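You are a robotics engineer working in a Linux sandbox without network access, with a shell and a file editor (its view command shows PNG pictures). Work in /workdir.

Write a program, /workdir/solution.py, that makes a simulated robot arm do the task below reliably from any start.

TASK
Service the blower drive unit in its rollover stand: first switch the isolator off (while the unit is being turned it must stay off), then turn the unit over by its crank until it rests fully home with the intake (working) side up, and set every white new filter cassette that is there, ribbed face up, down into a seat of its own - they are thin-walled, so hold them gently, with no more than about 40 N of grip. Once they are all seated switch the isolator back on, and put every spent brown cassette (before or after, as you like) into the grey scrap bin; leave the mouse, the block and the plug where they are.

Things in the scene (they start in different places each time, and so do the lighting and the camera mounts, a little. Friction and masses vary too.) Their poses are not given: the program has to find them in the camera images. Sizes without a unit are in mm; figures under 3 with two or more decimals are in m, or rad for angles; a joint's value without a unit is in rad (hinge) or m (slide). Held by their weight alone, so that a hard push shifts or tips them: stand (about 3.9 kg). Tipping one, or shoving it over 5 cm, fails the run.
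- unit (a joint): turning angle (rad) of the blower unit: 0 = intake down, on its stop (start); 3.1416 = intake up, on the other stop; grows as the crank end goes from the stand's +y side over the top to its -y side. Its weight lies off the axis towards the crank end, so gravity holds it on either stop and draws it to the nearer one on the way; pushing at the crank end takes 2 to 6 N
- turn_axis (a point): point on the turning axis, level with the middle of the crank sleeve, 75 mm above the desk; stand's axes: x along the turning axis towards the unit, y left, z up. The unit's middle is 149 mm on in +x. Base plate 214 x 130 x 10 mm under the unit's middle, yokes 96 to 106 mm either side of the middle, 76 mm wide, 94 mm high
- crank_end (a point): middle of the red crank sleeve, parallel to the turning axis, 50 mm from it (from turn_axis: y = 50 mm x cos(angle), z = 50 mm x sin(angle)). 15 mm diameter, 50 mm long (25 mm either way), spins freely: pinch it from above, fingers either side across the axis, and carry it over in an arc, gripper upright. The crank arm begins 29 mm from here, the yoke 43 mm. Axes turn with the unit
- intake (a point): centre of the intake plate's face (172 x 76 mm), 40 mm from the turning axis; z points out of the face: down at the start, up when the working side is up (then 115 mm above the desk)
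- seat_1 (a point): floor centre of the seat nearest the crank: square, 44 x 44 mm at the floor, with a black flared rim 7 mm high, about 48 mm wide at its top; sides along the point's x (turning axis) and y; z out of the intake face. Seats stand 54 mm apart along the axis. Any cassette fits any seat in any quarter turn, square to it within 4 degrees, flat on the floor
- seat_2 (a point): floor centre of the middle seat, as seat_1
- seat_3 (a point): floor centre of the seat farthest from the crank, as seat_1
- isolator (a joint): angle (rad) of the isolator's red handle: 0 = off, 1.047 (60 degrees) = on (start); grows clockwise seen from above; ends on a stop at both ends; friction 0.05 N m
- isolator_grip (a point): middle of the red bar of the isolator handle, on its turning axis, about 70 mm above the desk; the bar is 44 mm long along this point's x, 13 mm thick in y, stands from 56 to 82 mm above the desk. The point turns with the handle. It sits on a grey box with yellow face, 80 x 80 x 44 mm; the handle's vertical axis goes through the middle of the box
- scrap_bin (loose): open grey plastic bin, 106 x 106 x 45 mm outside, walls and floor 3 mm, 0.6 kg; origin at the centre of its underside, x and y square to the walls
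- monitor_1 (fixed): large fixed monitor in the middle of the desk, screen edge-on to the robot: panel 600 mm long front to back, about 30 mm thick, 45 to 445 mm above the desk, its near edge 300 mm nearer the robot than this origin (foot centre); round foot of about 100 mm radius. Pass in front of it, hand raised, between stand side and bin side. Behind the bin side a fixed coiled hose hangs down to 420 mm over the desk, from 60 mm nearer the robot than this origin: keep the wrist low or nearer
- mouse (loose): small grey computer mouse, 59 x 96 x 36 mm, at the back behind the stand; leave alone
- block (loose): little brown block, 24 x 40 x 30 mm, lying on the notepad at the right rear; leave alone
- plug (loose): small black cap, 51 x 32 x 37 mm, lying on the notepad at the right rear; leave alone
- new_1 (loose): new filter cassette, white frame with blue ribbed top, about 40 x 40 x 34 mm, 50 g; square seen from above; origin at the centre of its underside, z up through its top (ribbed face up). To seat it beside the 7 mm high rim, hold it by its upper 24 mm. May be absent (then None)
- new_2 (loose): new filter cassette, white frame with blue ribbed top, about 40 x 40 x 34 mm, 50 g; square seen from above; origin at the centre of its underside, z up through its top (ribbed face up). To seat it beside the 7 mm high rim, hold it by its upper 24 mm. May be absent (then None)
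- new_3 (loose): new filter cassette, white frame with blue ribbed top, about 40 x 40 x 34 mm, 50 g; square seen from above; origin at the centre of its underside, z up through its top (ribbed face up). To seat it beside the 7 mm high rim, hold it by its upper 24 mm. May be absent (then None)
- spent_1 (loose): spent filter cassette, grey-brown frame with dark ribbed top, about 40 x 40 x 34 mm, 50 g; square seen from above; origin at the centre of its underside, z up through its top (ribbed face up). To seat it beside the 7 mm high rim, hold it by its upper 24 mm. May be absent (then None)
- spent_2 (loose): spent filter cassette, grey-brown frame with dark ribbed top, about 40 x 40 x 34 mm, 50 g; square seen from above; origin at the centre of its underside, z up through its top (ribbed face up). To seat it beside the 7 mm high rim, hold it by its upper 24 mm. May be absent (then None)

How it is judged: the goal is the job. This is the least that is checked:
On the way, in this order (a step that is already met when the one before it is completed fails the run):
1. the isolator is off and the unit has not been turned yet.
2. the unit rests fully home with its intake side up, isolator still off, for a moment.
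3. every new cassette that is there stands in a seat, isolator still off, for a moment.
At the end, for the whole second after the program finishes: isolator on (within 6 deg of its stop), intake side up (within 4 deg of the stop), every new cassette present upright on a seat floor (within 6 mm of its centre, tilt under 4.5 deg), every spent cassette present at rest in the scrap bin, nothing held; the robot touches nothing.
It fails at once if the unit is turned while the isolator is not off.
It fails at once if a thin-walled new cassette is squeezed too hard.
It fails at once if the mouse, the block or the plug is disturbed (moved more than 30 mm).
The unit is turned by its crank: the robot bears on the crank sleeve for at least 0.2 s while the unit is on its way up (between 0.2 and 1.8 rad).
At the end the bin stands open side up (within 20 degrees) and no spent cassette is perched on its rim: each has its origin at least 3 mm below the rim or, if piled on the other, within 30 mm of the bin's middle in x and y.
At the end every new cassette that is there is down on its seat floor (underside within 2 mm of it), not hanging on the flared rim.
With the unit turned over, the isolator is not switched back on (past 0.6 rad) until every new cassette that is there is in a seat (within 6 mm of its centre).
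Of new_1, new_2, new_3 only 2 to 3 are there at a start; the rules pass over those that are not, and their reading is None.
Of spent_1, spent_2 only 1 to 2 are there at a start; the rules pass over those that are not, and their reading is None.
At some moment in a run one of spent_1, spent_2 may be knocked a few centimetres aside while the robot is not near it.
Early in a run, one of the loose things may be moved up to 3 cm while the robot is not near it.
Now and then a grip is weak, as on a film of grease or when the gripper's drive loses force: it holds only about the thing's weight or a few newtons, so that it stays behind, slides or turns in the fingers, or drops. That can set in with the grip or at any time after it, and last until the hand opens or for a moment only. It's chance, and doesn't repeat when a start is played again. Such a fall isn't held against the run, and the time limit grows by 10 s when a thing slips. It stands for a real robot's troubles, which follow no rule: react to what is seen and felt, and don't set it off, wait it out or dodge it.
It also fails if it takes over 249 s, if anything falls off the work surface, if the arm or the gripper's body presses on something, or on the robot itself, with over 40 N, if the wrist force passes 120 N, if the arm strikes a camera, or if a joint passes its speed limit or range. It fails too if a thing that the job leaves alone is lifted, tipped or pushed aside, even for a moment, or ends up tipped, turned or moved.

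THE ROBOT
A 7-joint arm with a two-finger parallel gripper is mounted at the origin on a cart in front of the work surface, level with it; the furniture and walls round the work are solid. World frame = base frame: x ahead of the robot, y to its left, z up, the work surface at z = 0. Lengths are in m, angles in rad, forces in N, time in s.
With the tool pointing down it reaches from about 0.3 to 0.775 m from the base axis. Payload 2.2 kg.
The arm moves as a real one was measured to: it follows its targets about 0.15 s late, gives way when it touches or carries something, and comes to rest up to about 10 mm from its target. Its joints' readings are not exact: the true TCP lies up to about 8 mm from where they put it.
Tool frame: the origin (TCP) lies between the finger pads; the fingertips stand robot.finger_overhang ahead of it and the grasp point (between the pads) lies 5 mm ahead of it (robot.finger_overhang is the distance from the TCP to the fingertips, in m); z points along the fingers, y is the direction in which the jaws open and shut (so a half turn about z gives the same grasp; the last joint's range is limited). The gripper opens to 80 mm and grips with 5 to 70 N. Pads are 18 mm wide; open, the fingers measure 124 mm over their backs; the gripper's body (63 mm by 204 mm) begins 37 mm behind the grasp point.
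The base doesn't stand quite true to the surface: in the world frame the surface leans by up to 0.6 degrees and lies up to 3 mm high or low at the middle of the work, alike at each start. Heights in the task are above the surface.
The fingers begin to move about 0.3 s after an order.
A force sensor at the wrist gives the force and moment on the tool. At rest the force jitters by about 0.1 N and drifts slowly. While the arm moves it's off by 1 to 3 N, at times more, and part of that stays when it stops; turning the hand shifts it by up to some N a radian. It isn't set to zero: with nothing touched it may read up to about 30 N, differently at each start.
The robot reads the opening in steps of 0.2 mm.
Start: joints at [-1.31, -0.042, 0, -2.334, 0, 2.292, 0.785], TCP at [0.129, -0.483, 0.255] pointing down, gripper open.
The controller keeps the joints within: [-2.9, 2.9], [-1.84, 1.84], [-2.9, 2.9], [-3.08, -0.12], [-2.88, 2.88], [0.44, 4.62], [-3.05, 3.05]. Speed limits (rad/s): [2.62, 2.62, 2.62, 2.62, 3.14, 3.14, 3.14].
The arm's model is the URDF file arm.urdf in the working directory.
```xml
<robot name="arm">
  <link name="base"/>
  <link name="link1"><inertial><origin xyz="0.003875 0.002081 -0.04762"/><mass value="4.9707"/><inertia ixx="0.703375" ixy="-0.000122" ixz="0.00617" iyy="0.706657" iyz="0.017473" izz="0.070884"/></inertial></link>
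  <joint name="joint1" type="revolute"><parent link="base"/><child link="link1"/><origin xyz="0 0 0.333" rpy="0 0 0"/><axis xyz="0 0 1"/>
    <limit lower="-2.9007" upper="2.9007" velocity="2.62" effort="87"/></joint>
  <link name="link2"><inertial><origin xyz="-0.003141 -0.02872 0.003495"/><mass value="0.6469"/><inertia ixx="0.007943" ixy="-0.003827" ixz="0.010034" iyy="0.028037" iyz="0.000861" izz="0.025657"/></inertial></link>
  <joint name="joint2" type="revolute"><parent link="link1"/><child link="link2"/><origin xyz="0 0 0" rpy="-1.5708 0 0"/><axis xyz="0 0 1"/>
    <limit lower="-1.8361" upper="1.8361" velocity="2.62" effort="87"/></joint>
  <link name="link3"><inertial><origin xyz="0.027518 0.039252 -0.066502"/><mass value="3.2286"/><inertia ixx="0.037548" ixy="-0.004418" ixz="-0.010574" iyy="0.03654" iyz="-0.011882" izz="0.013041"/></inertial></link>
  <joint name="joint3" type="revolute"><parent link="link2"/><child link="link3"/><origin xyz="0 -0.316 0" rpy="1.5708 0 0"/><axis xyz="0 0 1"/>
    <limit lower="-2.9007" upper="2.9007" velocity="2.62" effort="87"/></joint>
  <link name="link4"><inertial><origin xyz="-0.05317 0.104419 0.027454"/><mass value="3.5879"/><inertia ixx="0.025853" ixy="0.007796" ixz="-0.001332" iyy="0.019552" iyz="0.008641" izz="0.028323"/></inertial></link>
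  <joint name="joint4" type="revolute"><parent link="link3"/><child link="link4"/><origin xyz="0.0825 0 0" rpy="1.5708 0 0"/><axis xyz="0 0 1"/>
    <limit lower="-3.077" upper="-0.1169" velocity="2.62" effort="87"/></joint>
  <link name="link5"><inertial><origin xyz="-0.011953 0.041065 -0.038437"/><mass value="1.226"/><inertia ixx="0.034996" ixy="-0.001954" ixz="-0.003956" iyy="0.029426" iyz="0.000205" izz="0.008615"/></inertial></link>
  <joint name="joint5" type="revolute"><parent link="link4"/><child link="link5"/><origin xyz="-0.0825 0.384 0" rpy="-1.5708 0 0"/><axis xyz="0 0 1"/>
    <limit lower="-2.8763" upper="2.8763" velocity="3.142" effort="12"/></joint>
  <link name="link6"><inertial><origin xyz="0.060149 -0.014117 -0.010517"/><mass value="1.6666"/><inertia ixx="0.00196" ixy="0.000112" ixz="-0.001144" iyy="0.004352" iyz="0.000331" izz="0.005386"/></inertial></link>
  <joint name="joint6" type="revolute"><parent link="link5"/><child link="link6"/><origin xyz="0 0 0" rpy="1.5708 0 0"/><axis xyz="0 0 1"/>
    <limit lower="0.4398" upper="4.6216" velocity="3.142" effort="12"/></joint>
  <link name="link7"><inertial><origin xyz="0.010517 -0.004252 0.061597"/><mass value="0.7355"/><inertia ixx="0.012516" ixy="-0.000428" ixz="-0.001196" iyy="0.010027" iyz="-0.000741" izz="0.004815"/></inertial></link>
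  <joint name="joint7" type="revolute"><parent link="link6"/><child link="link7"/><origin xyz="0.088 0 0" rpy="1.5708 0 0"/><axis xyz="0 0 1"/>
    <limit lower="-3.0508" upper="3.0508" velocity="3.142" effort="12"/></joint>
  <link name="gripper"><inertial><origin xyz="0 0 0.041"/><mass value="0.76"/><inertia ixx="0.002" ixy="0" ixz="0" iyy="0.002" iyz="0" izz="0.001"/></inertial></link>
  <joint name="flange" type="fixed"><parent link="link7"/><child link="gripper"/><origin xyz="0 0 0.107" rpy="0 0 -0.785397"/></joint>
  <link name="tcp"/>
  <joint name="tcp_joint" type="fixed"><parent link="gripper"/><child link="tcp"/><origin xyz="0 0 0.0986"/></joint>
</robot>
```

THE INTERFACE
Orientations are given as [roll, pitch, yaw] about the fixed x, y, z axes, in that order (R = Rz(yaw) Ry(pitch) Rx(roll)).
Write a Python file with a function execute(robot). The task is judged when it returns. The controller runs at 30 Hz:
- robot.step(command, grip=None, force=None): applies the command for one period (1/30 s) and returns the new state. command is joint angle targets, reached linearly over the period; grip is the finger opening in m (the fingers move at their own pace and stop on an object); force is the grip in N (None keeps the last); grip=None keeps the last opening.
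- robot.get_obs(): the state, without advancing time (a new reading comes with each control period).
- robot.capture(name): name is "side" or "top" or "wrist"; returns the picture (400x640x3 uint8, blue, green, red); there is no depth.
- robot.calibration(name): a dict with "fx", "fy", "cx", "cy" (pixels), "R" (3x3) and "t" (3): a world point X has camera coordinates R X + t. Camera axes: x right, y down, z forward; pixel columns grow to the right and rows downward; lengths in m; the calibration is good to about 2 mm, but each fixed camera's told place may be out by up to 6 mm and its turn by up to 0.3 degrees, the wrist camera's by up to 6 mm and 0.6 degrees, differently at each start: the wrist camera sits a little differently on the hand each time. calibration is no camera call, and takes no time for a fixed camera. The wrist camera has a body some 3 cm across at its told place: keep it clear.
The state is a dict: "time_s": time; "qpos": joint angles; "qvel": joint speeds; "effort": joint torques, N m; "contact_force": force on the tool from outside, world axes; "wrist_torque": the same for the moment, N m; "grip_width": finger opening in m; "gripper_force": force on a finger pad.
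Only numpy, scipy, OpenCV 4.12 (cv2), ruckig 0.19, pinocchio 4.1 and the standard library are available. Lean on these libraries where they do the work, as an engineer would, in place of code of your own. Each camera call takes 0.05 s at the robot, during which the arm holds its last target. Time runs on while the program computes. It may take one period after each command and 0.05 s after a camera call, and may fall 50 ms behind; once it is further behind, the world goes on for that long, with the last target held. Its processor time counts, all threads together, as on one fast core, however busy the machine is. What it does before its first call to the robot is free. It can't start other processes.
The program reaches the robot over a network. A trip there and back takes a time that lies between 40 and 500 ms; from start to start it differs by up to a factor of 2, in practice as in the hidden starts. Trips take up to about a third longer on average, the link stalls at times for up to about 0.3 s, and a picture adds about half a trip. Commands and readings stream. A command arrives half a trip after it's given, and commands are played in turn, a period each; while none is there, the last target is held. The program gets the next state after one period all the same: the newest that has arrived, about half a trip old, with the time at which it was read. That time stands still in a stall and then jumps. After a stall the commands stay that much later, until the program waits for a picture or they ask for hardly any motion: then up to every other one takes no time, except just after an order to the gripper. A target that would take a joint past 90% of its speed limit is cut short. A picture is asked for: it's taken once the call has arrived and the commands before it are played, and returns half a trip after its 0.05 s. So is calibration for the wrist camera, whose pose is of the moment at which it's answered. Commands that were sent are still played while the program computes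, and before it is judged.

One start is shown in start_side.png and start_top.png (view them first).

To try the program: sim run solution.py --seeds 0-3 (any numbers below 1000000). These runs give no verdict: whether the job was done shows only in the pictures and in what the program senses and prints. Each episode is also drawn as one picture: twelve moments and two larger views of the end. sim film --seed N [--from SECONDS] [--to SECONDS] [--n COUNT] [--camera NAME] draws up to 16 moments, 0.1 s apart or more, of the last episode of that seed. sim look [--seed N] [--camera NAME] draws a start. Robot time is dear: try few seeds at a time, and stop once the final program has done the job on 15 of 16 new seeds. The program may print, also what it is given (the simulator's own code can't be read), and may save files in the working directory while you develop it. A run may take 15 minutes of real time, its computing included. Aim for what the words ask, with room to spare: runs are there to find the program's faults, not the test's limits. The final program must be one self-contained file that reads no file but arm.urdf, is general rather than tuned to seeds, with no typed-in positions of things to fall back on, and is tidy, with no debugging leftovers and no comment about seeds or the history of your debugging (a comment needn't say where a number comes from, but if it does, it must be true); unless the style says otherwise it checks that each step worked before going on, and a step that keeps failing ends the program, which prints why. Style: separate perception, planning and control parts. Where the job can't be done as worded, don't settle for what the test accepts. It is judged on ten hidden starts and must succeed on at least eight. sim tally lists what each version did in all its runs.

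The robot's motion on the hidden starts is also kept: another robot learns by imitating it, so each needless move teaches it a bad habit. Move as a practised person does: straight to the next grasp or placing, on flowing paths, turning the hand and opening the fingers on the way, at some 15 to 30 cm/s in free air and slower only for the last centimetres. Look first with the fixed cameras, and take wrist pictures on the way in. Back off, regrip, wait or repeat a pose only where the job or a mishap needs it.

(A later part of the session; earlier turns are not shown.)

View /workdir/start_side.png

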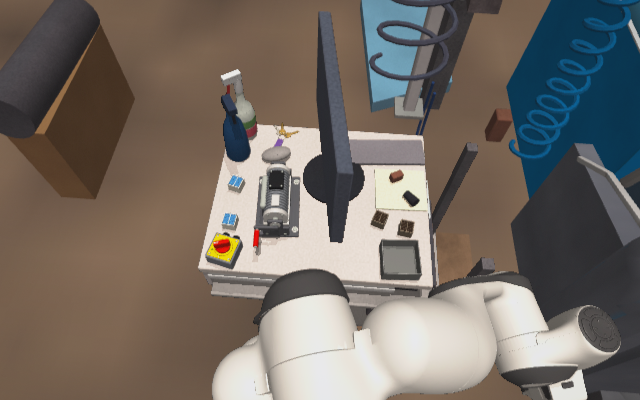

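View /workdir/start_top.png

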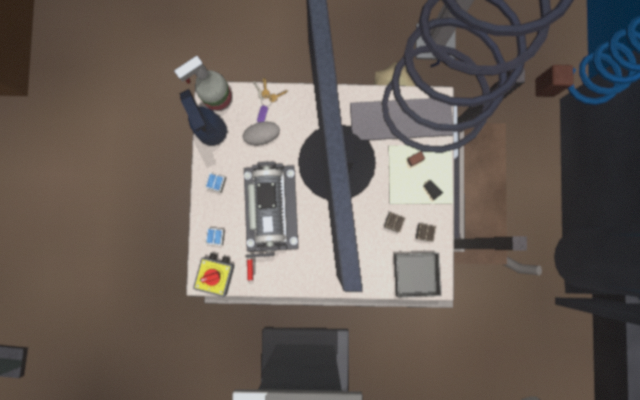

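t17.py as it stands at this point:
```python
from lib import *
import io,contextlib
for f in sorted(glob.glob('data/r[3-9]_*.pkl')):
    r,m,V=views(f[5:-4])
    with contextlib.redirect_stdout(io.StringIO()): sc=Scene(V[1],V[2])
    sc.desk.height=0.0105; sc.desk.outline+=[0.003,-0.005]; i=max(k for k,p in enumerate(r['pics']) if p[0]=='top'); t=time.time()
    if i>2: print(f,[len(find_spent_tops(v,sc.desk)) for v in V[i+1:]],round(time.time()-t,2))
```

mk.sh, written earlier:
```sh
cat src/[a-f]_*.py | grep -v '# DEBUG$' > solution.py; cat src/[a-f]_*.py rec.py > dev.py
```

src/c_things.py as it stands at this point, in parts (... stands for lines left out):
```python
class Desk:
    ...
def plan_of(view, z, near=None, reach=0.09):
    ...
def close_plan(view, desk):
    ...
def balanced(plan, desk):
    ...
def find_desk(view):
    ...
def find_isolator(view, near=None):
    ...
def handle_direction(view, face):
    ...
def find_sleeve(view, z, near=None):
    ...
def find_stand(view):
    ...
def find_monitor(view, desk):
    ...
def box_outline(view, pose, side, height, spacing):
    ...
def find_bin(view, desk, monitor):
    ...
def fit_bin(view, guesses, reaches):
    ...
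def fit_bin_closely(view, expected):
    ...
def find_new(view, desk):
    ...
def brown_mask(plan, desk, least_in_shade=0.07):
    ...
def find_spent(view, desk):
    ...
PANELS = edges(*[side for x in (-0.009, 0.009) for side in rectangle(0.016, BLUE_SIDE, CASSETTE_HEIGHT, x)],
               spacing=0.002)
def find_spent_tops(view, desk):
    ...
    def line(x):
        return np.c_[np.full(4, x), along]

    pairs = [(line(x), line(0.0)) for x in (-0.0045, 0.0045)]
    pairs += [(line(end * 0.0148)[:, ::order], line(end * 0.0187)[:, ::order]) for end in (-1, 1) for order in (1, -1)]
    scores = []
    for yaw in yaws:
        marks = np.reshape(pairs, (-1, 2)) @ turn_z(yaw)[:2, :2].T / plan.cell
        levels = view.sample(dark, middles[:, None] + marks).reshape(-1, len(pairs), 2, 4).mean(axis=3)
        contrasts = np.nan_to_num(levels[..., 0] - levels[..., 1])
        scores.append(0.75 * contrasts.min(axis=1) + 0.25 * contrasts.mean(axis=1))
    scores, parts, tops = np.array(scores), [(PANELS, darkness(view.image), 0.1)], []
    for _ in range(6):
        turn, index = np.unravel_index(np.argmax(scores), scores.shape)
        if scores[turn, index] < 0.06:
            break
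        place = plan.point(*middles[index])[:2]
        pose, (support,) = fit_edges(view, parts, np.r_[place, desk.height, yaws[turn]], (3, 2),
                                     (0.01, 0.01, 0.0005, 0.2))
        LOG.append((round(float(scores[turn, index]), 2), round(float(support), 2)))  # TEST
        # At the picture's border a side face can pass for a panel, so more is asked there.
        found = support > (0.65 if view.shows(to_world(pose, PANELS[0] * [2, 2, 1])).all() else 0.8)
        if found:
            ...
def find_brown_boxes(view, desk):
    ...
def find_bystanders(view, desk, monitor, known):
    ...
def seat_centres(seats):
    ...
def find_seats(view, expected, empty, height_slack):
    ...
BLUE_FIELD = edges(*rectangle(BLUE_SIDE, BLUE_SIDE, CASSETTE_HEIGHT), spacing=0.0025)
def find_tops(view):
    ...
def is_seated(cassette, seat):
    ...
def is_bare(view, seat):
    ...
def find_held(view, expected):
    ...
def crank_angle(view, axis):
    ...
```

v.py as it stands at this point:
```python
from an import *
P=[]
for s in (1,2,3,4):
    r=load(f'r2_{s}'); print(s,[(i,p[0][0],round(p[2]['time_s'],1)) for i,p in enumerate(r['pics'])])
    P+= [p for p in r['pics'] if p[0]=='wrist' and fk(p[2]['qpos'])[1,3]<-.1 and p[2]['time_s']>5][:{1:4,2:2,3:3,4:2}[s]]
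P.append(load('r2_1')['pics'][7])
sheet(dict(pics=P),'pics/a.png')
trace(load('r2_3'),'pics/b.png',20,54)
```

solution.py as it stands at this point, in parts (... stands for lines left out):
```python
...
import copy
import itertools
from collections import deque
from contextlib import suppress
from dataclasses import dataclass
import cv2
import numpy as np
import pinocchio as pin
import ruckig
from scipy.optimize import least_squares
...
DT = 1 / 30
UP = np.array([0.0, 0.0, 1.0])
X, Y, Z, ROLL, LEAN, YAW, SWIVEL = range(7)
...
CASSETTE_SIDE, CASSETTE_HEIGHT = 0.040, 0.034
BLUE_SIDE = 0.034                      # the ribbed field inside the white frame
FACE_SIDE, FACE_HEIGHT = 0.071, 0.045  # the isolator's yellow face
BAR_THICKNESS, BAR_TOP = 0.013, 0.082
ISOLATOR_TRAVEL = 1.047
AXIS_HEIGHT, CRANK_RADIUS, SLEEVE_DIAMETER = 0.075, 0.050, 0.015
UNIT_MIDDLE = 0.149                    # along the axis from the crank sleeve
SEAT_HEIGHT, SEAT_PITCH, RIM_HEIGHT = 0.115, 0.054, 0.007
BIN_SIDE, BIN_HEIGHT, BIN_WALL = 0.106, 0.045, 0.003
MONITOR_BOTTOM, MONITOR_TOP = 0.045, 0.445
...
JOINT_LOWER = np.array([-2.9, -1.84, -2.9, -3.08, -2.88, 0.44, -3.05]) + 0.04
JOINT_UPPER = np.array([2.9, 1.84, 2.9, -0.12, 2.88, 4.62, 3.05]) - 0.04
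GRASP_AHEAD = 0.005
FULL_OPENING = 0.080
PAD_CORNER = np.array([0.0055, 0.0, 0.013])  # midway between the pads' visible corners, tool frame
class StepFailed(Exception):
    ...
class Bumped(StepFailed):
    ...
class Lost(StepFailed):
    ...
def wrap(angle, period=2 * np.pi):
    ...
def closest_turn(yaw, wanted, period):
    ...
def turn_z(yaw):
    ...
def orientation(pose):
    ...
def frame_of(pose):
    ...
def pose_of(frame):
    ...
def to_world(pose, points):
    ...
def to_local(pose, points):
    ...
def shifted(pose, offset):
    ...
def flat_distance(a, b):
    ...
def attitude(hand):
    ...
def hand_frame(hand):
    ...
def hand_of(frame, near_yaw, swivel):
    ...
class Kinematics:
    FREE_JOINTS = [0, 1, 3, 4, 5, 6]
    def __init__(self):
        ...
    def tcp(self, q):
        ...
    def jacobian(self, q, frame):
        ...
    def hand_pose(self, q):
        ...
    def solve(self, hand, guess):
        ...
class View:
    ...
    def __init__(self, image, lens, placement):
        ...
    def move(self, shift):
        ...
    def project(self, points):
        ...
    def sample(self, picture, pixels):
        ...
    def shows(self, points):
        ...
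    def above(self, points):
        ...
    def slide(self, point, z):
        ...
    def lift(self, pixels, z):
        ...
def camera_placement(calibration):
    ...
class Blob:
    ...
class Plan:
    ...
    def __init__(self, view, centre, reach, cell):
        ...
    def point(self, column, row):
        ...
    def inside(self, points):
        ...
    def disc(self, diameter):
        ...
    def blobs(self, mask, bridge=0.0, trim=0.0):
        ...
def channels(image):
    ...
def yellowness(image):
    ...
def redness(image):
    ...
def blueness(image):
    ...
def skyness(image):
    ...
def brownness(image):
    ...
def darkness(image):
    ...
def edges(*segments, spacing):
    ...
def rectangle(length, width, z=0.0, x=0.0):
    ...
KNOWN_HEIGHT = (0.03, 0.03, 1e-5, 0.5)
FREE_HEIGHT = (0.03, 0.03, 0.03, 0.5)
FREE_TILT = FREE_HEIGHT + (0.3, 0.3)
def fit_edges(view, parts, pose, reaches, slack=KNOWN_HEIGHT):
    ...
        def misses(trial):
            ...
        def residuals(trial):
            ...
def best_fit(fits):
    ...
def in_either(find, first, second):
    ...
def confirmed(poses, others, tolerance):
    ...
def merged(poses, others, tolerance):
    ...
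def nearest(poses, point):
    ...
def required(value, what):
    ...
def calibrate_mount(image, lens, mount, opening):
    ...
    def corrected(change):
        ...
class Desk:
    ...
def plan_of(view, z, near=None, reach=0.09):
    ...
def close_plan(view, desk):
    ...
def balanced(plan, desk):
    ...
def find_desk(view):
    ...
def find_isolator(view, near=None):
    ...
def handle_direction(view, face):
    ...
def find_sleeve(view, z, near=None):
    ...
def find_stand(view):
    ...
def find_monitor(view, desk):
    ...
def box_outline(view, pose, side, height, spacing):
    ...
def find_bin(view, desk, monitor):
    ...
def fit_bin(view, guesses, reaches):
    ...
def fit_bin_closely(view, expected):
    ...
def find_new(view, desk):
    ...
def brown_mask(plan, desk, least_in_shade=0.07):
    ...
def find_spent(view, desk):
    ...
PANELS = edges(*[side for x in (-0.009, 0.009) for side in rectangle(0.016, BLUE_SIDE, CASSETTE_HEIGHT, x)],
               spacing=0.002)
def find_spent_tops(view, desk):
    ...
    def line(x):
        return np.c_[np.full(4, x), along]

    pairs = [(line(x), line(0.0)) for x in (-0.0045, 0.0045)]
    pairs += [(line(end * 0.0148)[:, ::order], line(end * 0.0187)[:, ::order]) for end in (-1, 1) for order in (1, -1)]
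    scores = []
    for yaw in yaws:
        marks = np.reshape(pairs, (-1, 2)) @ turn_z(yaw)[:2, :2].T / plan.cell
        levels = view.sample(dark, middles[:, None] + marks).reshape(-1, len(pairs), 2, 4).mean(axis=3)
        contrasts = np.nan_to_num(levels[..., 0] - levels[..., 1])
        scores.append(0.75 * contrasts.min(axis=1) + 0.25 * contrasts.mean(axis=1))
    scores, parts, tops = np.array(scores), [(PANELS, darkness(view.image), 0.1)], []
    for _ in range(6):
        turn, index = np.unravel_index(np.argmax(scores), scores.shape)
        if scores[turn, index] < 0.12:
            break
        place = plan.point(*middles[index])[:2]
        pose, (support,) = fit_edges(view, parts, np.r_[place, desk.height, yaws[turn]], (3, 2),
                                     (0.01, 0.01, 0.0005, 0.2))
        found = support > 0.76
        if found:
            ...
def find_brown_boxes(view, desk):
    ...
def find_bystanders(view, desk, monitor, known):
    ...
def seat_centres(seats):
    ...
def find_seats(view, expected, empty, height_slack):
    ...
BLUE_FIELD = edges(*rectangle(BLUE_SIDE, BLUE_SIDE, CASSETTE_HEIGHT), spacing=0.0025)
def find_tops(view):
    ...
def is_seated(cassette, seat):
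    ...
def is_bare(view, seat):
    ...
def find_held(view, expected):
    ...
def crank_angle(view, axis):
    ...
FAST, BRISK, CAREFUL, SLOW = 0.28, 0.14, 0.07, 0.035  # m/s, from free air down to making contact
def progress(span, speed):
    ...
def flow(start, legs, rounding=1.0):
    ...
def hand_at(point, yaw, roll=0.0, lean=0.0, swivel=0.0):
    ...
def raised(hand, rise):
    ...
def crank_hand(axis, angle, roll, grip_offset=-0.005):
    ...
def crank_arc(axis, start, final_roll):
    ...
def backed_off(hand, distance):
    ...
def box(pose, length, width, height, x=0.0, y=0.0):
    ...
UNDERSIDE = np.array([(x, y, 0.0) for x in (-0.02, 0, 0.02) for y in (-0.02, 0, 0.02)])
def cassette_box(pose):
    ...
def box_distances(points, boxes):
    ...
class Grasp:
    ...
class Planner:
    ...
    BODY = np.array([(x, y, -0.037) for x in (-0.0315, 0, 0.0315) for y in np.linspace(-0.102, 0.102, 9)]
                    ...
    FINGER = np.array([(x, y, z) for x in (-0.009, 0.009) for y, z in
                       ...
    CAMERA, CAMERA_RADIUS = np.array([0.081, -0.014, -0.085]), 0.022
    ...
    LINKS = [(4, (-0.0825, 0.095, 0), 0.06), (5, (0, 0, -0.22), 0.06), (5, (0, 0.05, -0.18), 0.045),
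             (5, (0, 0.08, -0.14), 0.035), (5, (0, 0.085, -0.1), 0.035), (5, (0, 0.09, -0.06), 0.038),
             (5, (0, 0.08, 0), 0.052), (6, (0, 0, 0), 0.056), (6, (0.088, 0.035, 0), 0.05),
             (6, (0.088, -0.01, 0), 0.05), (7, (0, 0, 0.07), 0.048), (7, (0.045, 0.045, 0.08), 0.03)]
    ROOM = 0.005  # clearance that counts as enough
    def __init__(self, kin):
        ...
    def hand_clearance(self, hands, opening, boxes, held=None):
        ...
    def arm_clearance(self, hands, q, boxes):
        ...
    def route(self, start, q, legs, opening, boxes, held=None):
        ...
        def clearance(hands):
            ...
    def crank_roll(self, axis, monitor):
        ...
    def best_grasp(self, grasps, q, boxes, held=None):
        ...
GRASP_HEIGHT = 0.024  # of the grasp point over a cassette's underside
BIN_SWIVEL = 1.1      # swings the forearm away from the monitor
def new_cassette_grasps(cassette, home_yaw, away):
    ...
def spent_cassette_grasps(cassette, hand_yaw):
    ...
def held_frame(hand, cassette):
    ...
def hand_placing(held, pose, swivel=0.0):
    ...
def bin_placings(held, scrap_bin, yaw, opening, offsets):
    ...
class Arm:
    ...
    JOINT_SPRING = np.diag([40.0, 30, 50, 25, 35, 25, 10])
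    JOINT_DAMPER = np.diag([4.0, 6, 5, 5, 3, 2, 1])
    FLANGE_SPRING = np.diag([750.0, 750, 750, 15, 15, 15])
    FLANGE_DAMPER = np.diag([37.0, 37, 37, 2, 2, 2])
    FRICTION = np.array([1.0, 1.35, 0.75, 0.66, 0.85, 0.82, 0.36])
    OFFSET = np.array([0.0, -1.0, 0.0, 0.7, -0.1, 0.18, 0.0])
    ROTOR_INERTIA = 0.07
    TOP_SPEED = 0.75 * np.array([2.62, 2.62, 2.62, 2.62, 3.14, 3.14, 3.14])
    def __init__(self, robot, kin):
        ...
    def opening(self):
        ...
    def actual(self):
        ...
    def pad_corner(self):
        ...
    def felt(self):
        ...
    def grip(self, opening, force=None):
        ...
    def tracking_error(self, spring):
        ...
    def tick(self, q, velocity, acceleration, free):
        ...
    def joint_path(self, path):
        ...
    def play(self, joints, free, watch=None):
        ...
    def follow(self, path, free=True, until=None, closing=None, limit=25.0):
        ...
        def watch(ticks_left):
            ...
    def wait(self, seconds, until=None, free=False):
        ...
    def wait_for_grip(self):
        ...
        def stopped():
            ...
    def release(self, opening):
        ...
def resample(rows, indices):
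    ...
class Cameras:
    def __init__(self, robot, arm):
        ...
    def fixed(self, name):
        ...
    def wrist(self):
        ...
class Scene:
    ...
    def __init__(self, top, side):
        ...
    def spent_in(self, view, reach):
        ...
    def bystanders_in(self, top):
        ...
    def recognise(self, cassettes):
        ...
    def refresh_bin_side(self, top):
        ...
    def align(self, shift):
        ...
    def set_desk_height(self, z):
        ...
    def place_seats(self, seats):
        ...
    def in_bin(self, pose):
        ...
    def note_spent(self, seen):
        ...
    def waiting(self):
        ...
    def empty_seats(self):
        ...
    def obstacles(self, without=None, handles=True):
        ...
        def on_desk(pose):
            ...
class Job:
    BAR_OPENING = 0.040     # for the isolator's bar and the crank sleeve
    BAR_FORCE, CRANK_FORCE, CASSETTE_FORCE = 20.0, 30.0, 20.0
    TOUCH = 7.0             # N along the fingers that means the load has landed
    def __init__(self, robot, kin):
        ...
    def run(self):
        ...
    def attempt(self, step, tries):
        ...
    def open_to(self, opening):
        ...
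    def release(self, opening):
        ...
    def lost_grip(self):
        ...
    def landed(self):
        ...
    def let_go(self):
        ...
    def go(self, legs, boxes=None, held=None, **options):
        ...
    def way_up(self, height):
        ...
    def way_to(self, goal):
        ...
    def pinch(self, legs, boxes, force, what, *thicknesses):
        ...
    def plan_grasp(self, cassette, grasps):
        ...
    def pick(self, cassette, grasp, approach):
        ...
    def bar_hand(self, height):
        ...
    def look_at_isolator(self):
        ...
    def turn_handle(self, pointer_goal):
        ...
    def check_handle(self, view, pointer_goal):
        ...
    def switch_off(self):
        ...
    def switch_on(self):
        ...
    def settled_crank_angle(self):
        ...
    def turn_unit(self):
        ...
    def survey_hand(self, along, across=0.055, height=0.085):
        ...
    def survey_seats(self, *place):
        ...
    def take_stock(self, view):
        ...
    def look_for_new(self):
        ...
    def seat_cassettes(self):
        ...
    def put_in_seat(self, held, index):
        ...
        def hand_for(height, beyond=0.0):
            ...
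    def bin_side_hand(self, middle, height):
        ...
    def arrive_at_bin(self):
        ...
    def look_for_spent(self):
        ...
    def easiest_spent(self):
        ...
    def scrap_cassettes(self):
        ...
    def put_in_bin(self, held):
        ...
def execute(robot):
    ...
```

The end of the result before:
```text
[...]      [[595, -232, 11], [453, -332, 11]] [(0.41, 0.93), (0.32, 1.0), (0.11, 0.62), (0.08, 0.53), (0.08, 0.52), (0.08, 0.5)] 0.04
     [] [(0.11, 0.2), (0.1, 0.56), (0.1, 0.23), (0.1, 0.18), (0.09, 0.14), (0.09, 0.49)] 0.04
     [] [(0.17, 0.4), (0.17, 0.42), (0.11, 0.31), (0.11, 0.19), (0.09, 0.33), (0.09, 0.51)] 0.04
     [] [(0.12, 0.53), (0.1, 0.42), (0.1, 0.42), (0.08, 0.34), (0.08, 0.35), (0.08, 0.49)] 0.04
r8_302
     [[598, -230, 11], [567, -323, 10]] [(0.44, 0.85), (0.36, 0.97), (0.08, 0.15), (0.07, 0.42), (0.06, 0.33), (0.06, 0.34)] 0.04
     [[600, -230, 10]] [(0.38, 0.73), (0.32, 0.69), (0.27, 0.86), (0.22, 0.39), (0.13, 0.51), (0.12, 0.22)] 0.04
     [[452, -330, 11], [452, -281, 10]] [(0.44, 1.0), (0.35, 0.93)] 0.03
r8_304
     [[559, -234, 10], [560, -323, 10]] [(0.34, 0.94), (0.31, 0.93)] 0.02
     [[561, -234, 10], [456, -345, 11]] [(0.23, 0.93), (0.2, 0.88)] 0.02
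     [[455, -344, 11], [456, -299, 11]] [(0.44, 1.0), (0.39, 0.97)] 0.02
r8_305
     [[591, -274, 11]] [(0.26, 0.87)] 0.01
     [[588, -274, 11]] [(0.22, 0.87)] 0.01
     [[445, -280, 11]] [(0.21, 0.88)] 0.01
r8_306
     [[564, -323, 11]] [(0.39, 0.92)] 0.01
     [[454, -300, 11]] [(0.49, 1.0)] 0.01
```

```bash
cd /workdir && python - <<'E'
def sub(f,a,b):
    s=open(f).read(); assert s.count(a)==1,(f,a,s.count(a)); open(f,'w').write(s.replace(a,b))
f='src/c_things.py'
sub(f,'''        LOG.append((round(float(scores[turn, index]), 2), round(float(support), 2)))  # TEST
''','')
sub(f,'scores[turn, index] < 0.06','scores[turn, index] < 0.12')
sub(f,'''        # At the picture's border a side face can pass for a panel, so more is asked there.
        found = support > (0.65 if view.shows(to_world(pose, PANELS[0] * [2, 2, 1])).all() else 0.8)
''','''        found = support > 0.76
''')
E
sh mk.sh; awk 'length>120' solution.py; sed -n '/^def find_spent_tops/,/^def find_brown/p' solution.py; python t17.py | tr '\n' ';'; sim run solution.py --seeds 400-403
```

```text
def find_spent_tops(view, desk):
    """Close up: upright spent cassettes, told by the two dark panels in their paler frames."""
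    plan = close_plan(view, desk)
    brown = cv2.morphologyEx(np.uint8(brown_mask(plan, desk, 0.01)), cv2.MORPH_CLOSE, plan.disc(0.006))
    dark = darkness(plan.image)
    pale_line = cv2.morphologyEx(dark, cv2.MORPH_BLACKHAT, plan.disc(0.006)) > 0.08
    middles = np.argwhere(cv2.erode(brown, plan.disc(0.022)) & pale_line & plan.inside(desk.outline))[:, ::-1]
    if len(middles) == 0:
        return []
    # At each place and yaw, the panels must be darker than the bar and than each side of the frame.
    yaws = np.radians(np.arange(0, 180, 7.5))
    along = np.array([-0.012, -0.006, 0.006, 0.012])

    def line(x):
        return np.c_[np.full(4, x), along]

    pairs = [(line(x), line(0.0)) for x in (-0.0045, 0.0045)]
    pairs += [(line(end * 0.0148)[:, ::order], line(end * 0.0187)[:, ::order]) for end in (-1, 1) for order in (1, -1)]
    scores = []
    for yaw in yaws:
        marks = np.reshape(pairs, (-1, 2)) @ turn_z(yaw)[:2, :2].T / plan.cell
        levels = view.sample(dark, middles[:, None] + marks).reshape(-1, len(pairs), 2, 4).mean(axis=3)
        contrasts = np.nan_to_num(levels[..., 0] - levels[..., 1])
        scores.append(0.75 * contrasts.min(axis=1) + 0.25 * contrasts.mean(axis=1))
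    scores, parts, tops = np.array(scores), [(PANELS, darkness(view.image), 0.1)], []
    for _ in range(6):
        turn, index = np.unravel_index(np.argmax(scores), scores.shape)
        if scores[turn, index] < 0.12:
            break
        place = plan.point(*middles[index])[:2]
        pose, (support,) = fit_edges(view, parts, np.r_[place, desk.height, yaws[turn]], (3, 2),
                                     (0.01, 0.01, 0.0005, 0.2))
        found = support > 0.76
        if found:
            tops.append(pose)
        distances = np.linalg.norm(middles - middles[index], axis=1) * plan.cell
        scores[:, distances < (0.033 if found else 0.004)] = 0
    return tops


def find_brown_boxes(view, desk):
data/r3_1.pkl [2, 2, 2, 2] 0.07;data/r3_3.pkl [2, 2, 2] 0.06;data/r3_5.pkl [1, 1] 0.04;data/r4_5.pkl [1, 1] 0.03;data/r4_6.pkl [2, 0, 1, 2, 0] 0.07;data/r4_7.pkl [2, 2, 2] 0.05;data/r4_8.pkl [1, 1] 0.03;data/r5_10.pkl [1, 1] 0.03;data/r5_12.pkl [2, 1, 2] 0.06;data/r5_9.pkl [1, 1] 0.03;data/r6_11.pkl [2, 2, 2] 0.05;data/r6_13.pkl [2, 2, 2] 0.05;data/r6_14.pkl [2, 1, 1, 2] 0.06;data/r6_15.pkl [2, 2, 2] 0.05;data/r6_177.pkl [2, 2, 2] 0.05;data/r7_302.pkl [2, 1, 2, 0, 0, 0] 0.14;data/r8_302.pkl [2, 1, 2] 0.1;data/r8_304.pkl [2, 2, 2] 0.05;data/r8_305.pkl [1, 1, 1] 0.04;data/r8_306.pkl [1, 1] 0.03;seed 400: ran (60.37 s, 0.36 s of it while the program computed)
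  peaks (forces smoothed over 0.04 s; joint_speed as a share of its limit): {'wrist_N': 14.85, 'joint_speed': 0.55}
seed 401: ran (53.93 s, 0.26 s of it while the program computed)
  peaks (forces smoothed over 0.04 s; joint_speed as a share of its limit): {'wrist_N': 15.05, 'joint_speed': 0.55}
seed 402: ran (60.84 s, 0.26 s of it while the program computed)
  peaks (forces smoothed over 0.04 s; joint_speed as a share of its limit): {'wrist_N': 15.0, 'joint_speed': 0.56}
seed 403: ran (59.14 s, 0.44 s of it while the program computed)
  peaks (forces smoothed over 0.04 s; joint_speed as a share of its limit): {'wrist_N': 14.65, 'joint_speed': 0.53}
  printed:
    50.1 s, scrap_cassettes: the cassette did not reach the bin's floor in the fingers
seed 400 drawn, picture: /workdir/pics/film_152_400.png
seed 401 drawn, picture: /workdir/pics/film_152_401.png
seed 402 drawn, picture: /workdir/pics/film_152_402.png
seed 403 drawn, picture: /workdir/pics/film_152_403.png
4 run
```

```bash
cd /workdir && cat > ends.py <<'E'
import cv2,numpy as np,sys,glob,os
ims=[]
for s in sys.argv[1:]:
    f=max(glob.glob(f'pics/film_*_{s}.png'),key=os.path.getmtime); im=cv2.imread(f)
    t=cv2.resize(im[675+60:675+360,600+130:600+530],(600,450),interpolation=cv2.INTER_CUBIC); a=cv2.resize(im[:225,:300][50:175,70:237],(600,450),interpolation=cv2.INTER_CUBIC)
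    ims.append(np.hstack([a,t,im[675:,:600]])); cv2.putText(ims[-1],s,(10,30),0,1,(0,255,0),2)
cv2.imwrite('pics/a.png',np.vstack(ims))
E
python ends.py 400 401 402 403; sim run solution.py --seeds 404-407
```

View /workdir/pics/a.png

```text
seed 404: ran (47.23 s, 0.17 s of it while the program computed)
  peaks (forces smoothed over 0.04 s; joint_speed as a share of its limit): {'wrist_N': 15.3, 'joint_speed': 0.54}
seed 405: ran (63.2 s, 0.37 s of it while the program computed)
  peaks (forces smoothed over 0.04 s; joint_speed as a share of its limit): {'wrist_N': 15.29, 'joint_speed': 0.55}
seed 406: ran (46.95 s, 0.32 s of it while the program computed)
  peaks (forces smoothed over 0.04 s; joint_speed as a share of its limit): {'wrist_N': 15.23, 'joint_speed': 0.53}
seed 407: ran (52.84 s, 0.27 s of it while the program computed)
  peaks (forces smoothed over 0.04 s; joint_speed as a share of its limit): {'wrist_N': 15.09, 'joint_speed': 0.54}
seed 404 drawn, picture: /workdir/pics/film_156_404.png
seed 405 drawn, picture: /workdir/pics/film_156_405.png
seed 406 drawn, picture: /workdir/pics/film_156_406.png
seed 407 drawn, picture: /workdir/pics/film_156_407.png
4 run
```

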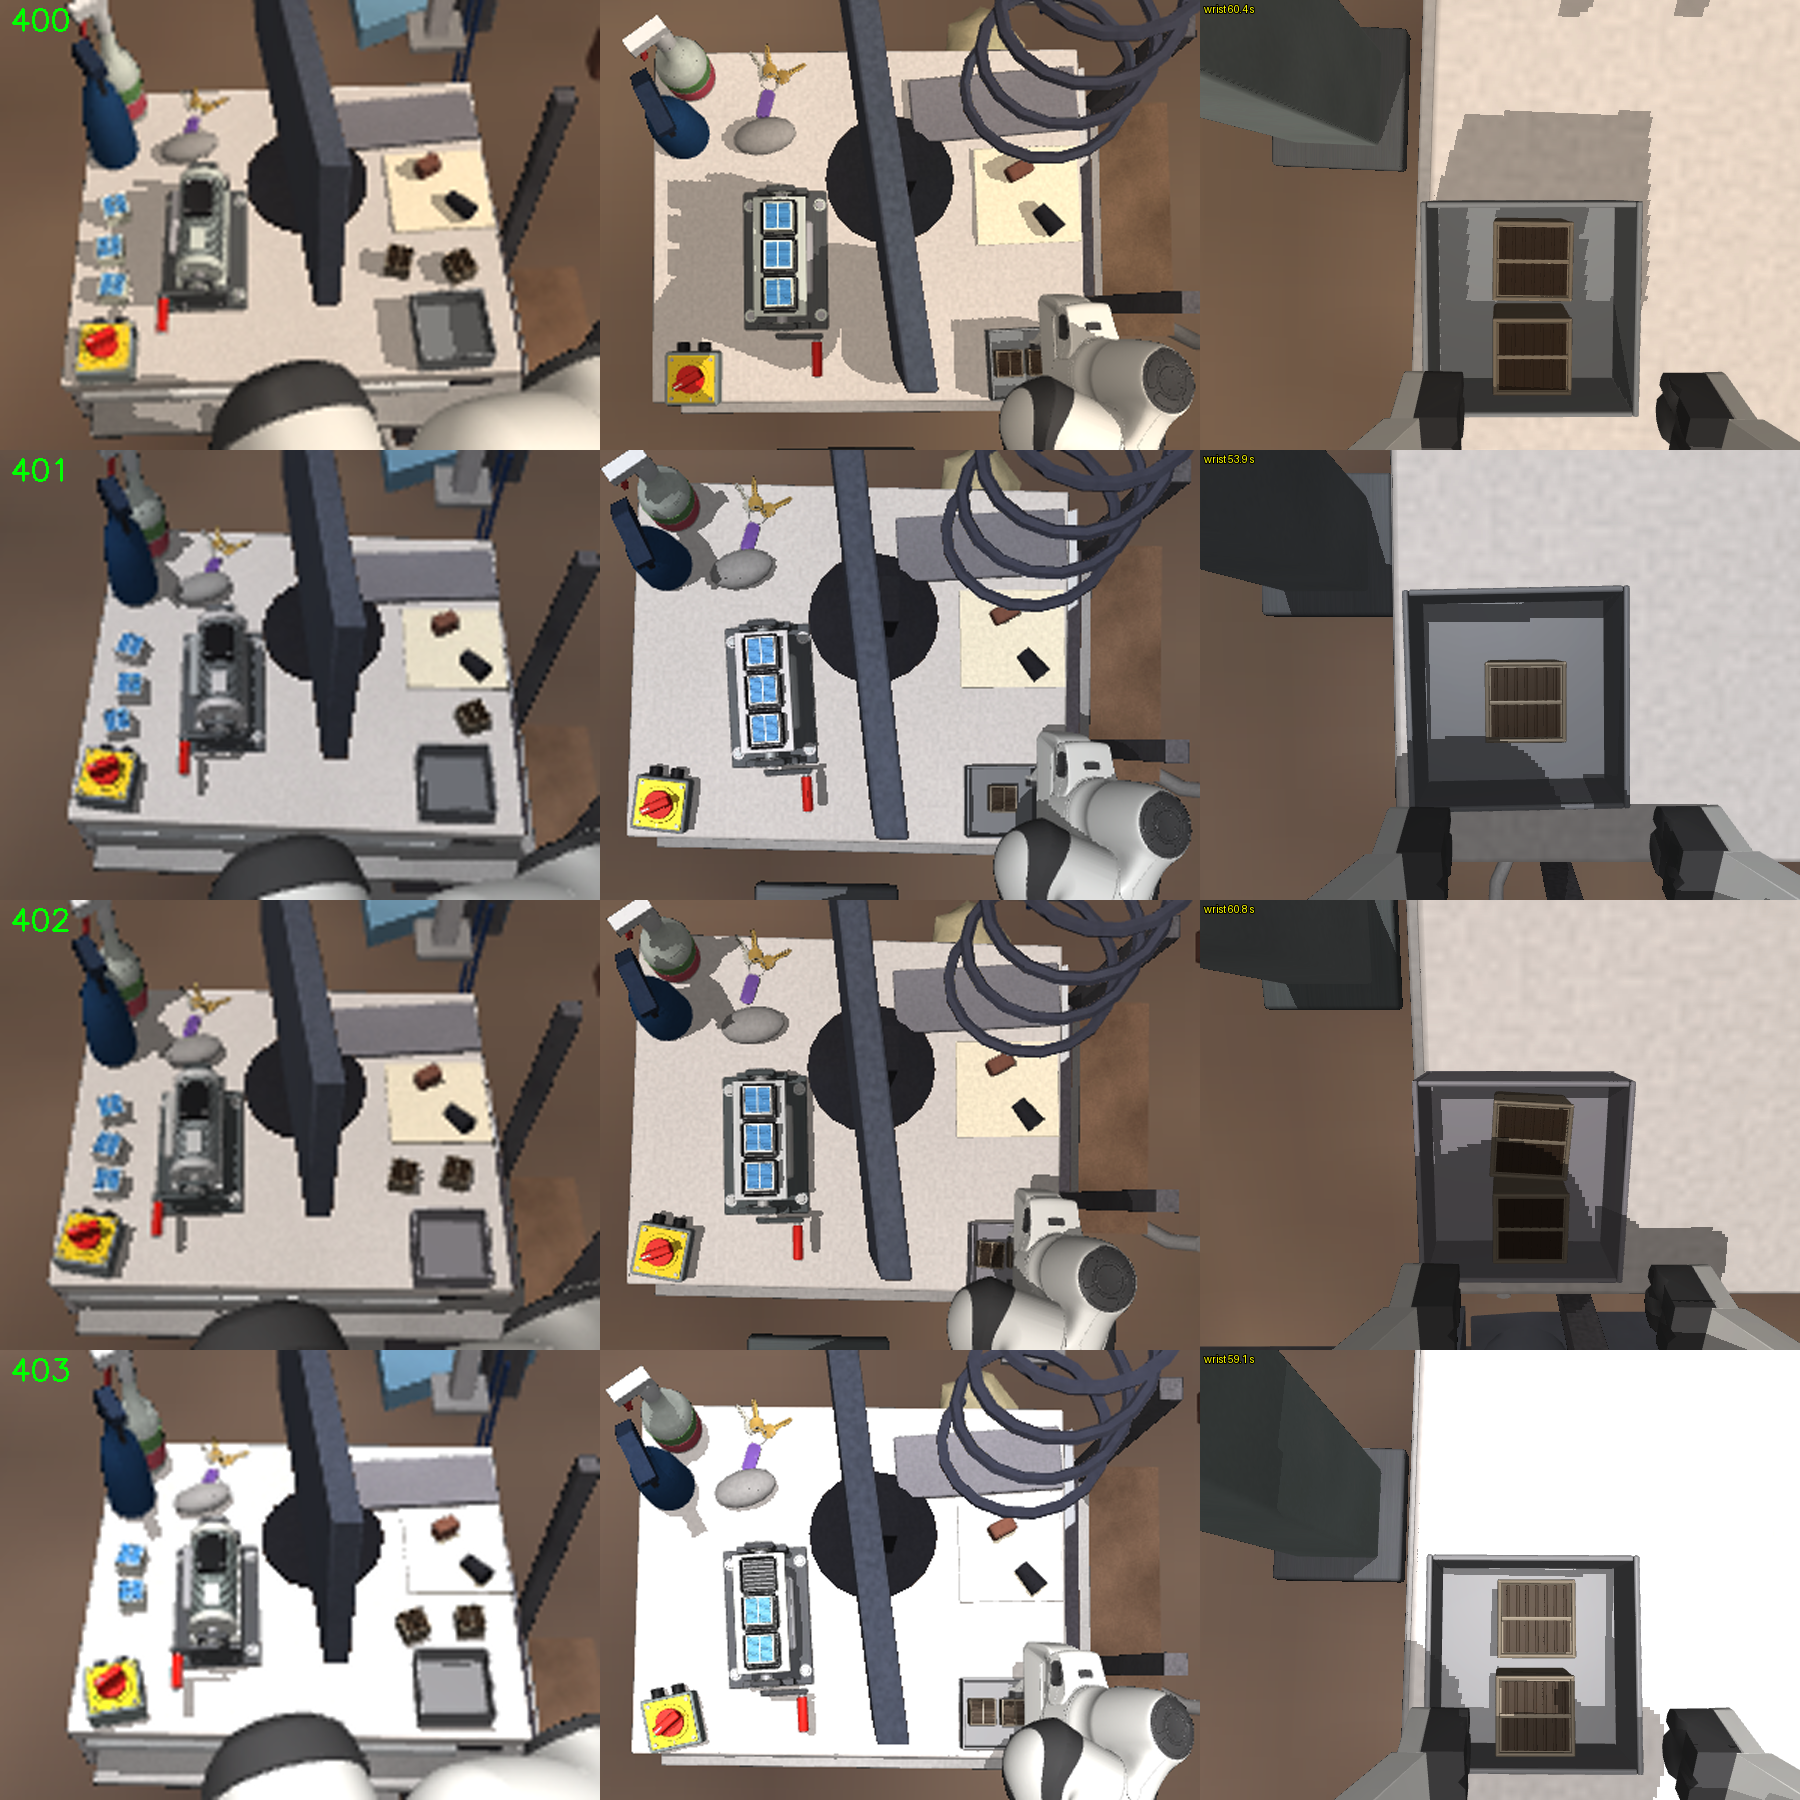

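```bash
cd /workdir && python ends.py 404 405 406 407; sim film --seed 403 --from 48 --to 53 --n 8 --camera wrist; sim run solution.py --seeds 408-411
```

View /workdir/pics/a.png

```text
picture: /workdir/pics/part_3_403.png
seed 408: ran (61.42 s, 0.28 s of it while the program computed)
  peaks (forces smoothed over 0.04 s; joint_speed as a share of its limit): {'wrist_N': 14.34, 'joint_speed': 0.54}
  printed:
    26.7 s, seat_cassettes: the cassette slipped out of the fingers
    46.2 s, scrap_cassettes: the cassette did not reach the bin's floor in the fingers
seed 409: ran (47.93 s, 0.25 s of it while the program computed)
  peaks (forces smoothed over 0.04 s; joint_speed as a share of its limit): {'wrist_N': 15.11, 'joint_speed': 0.57}
seed 410: ran (46.98 s, 0.33 s of it while the program computed)
  peaks (forces smoothed over 0.04 s; joint_speed as a share of its limit): {'wrist_N': 14.8, 'joint_speed': 0.53}
seed 411: ran (55.64 s, 0.18 s of it while the program computed)
  peaks (forces smoothed over 0.04 s; joint_speed as a share of its limit): {'wrist_N': 14.38, 'joint_speed': 0.73}
seed 408 drawn, picture: /workdir/pics/film_160_408.png
seed 409 drawn, picture: /workdir/pics/film_160_409.png
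seed 410 drawn, picture: /workdir/pics/film_160_410.png
seed 411 drawn, picture: /workdir/pics/film_160_411.png
4 run
```

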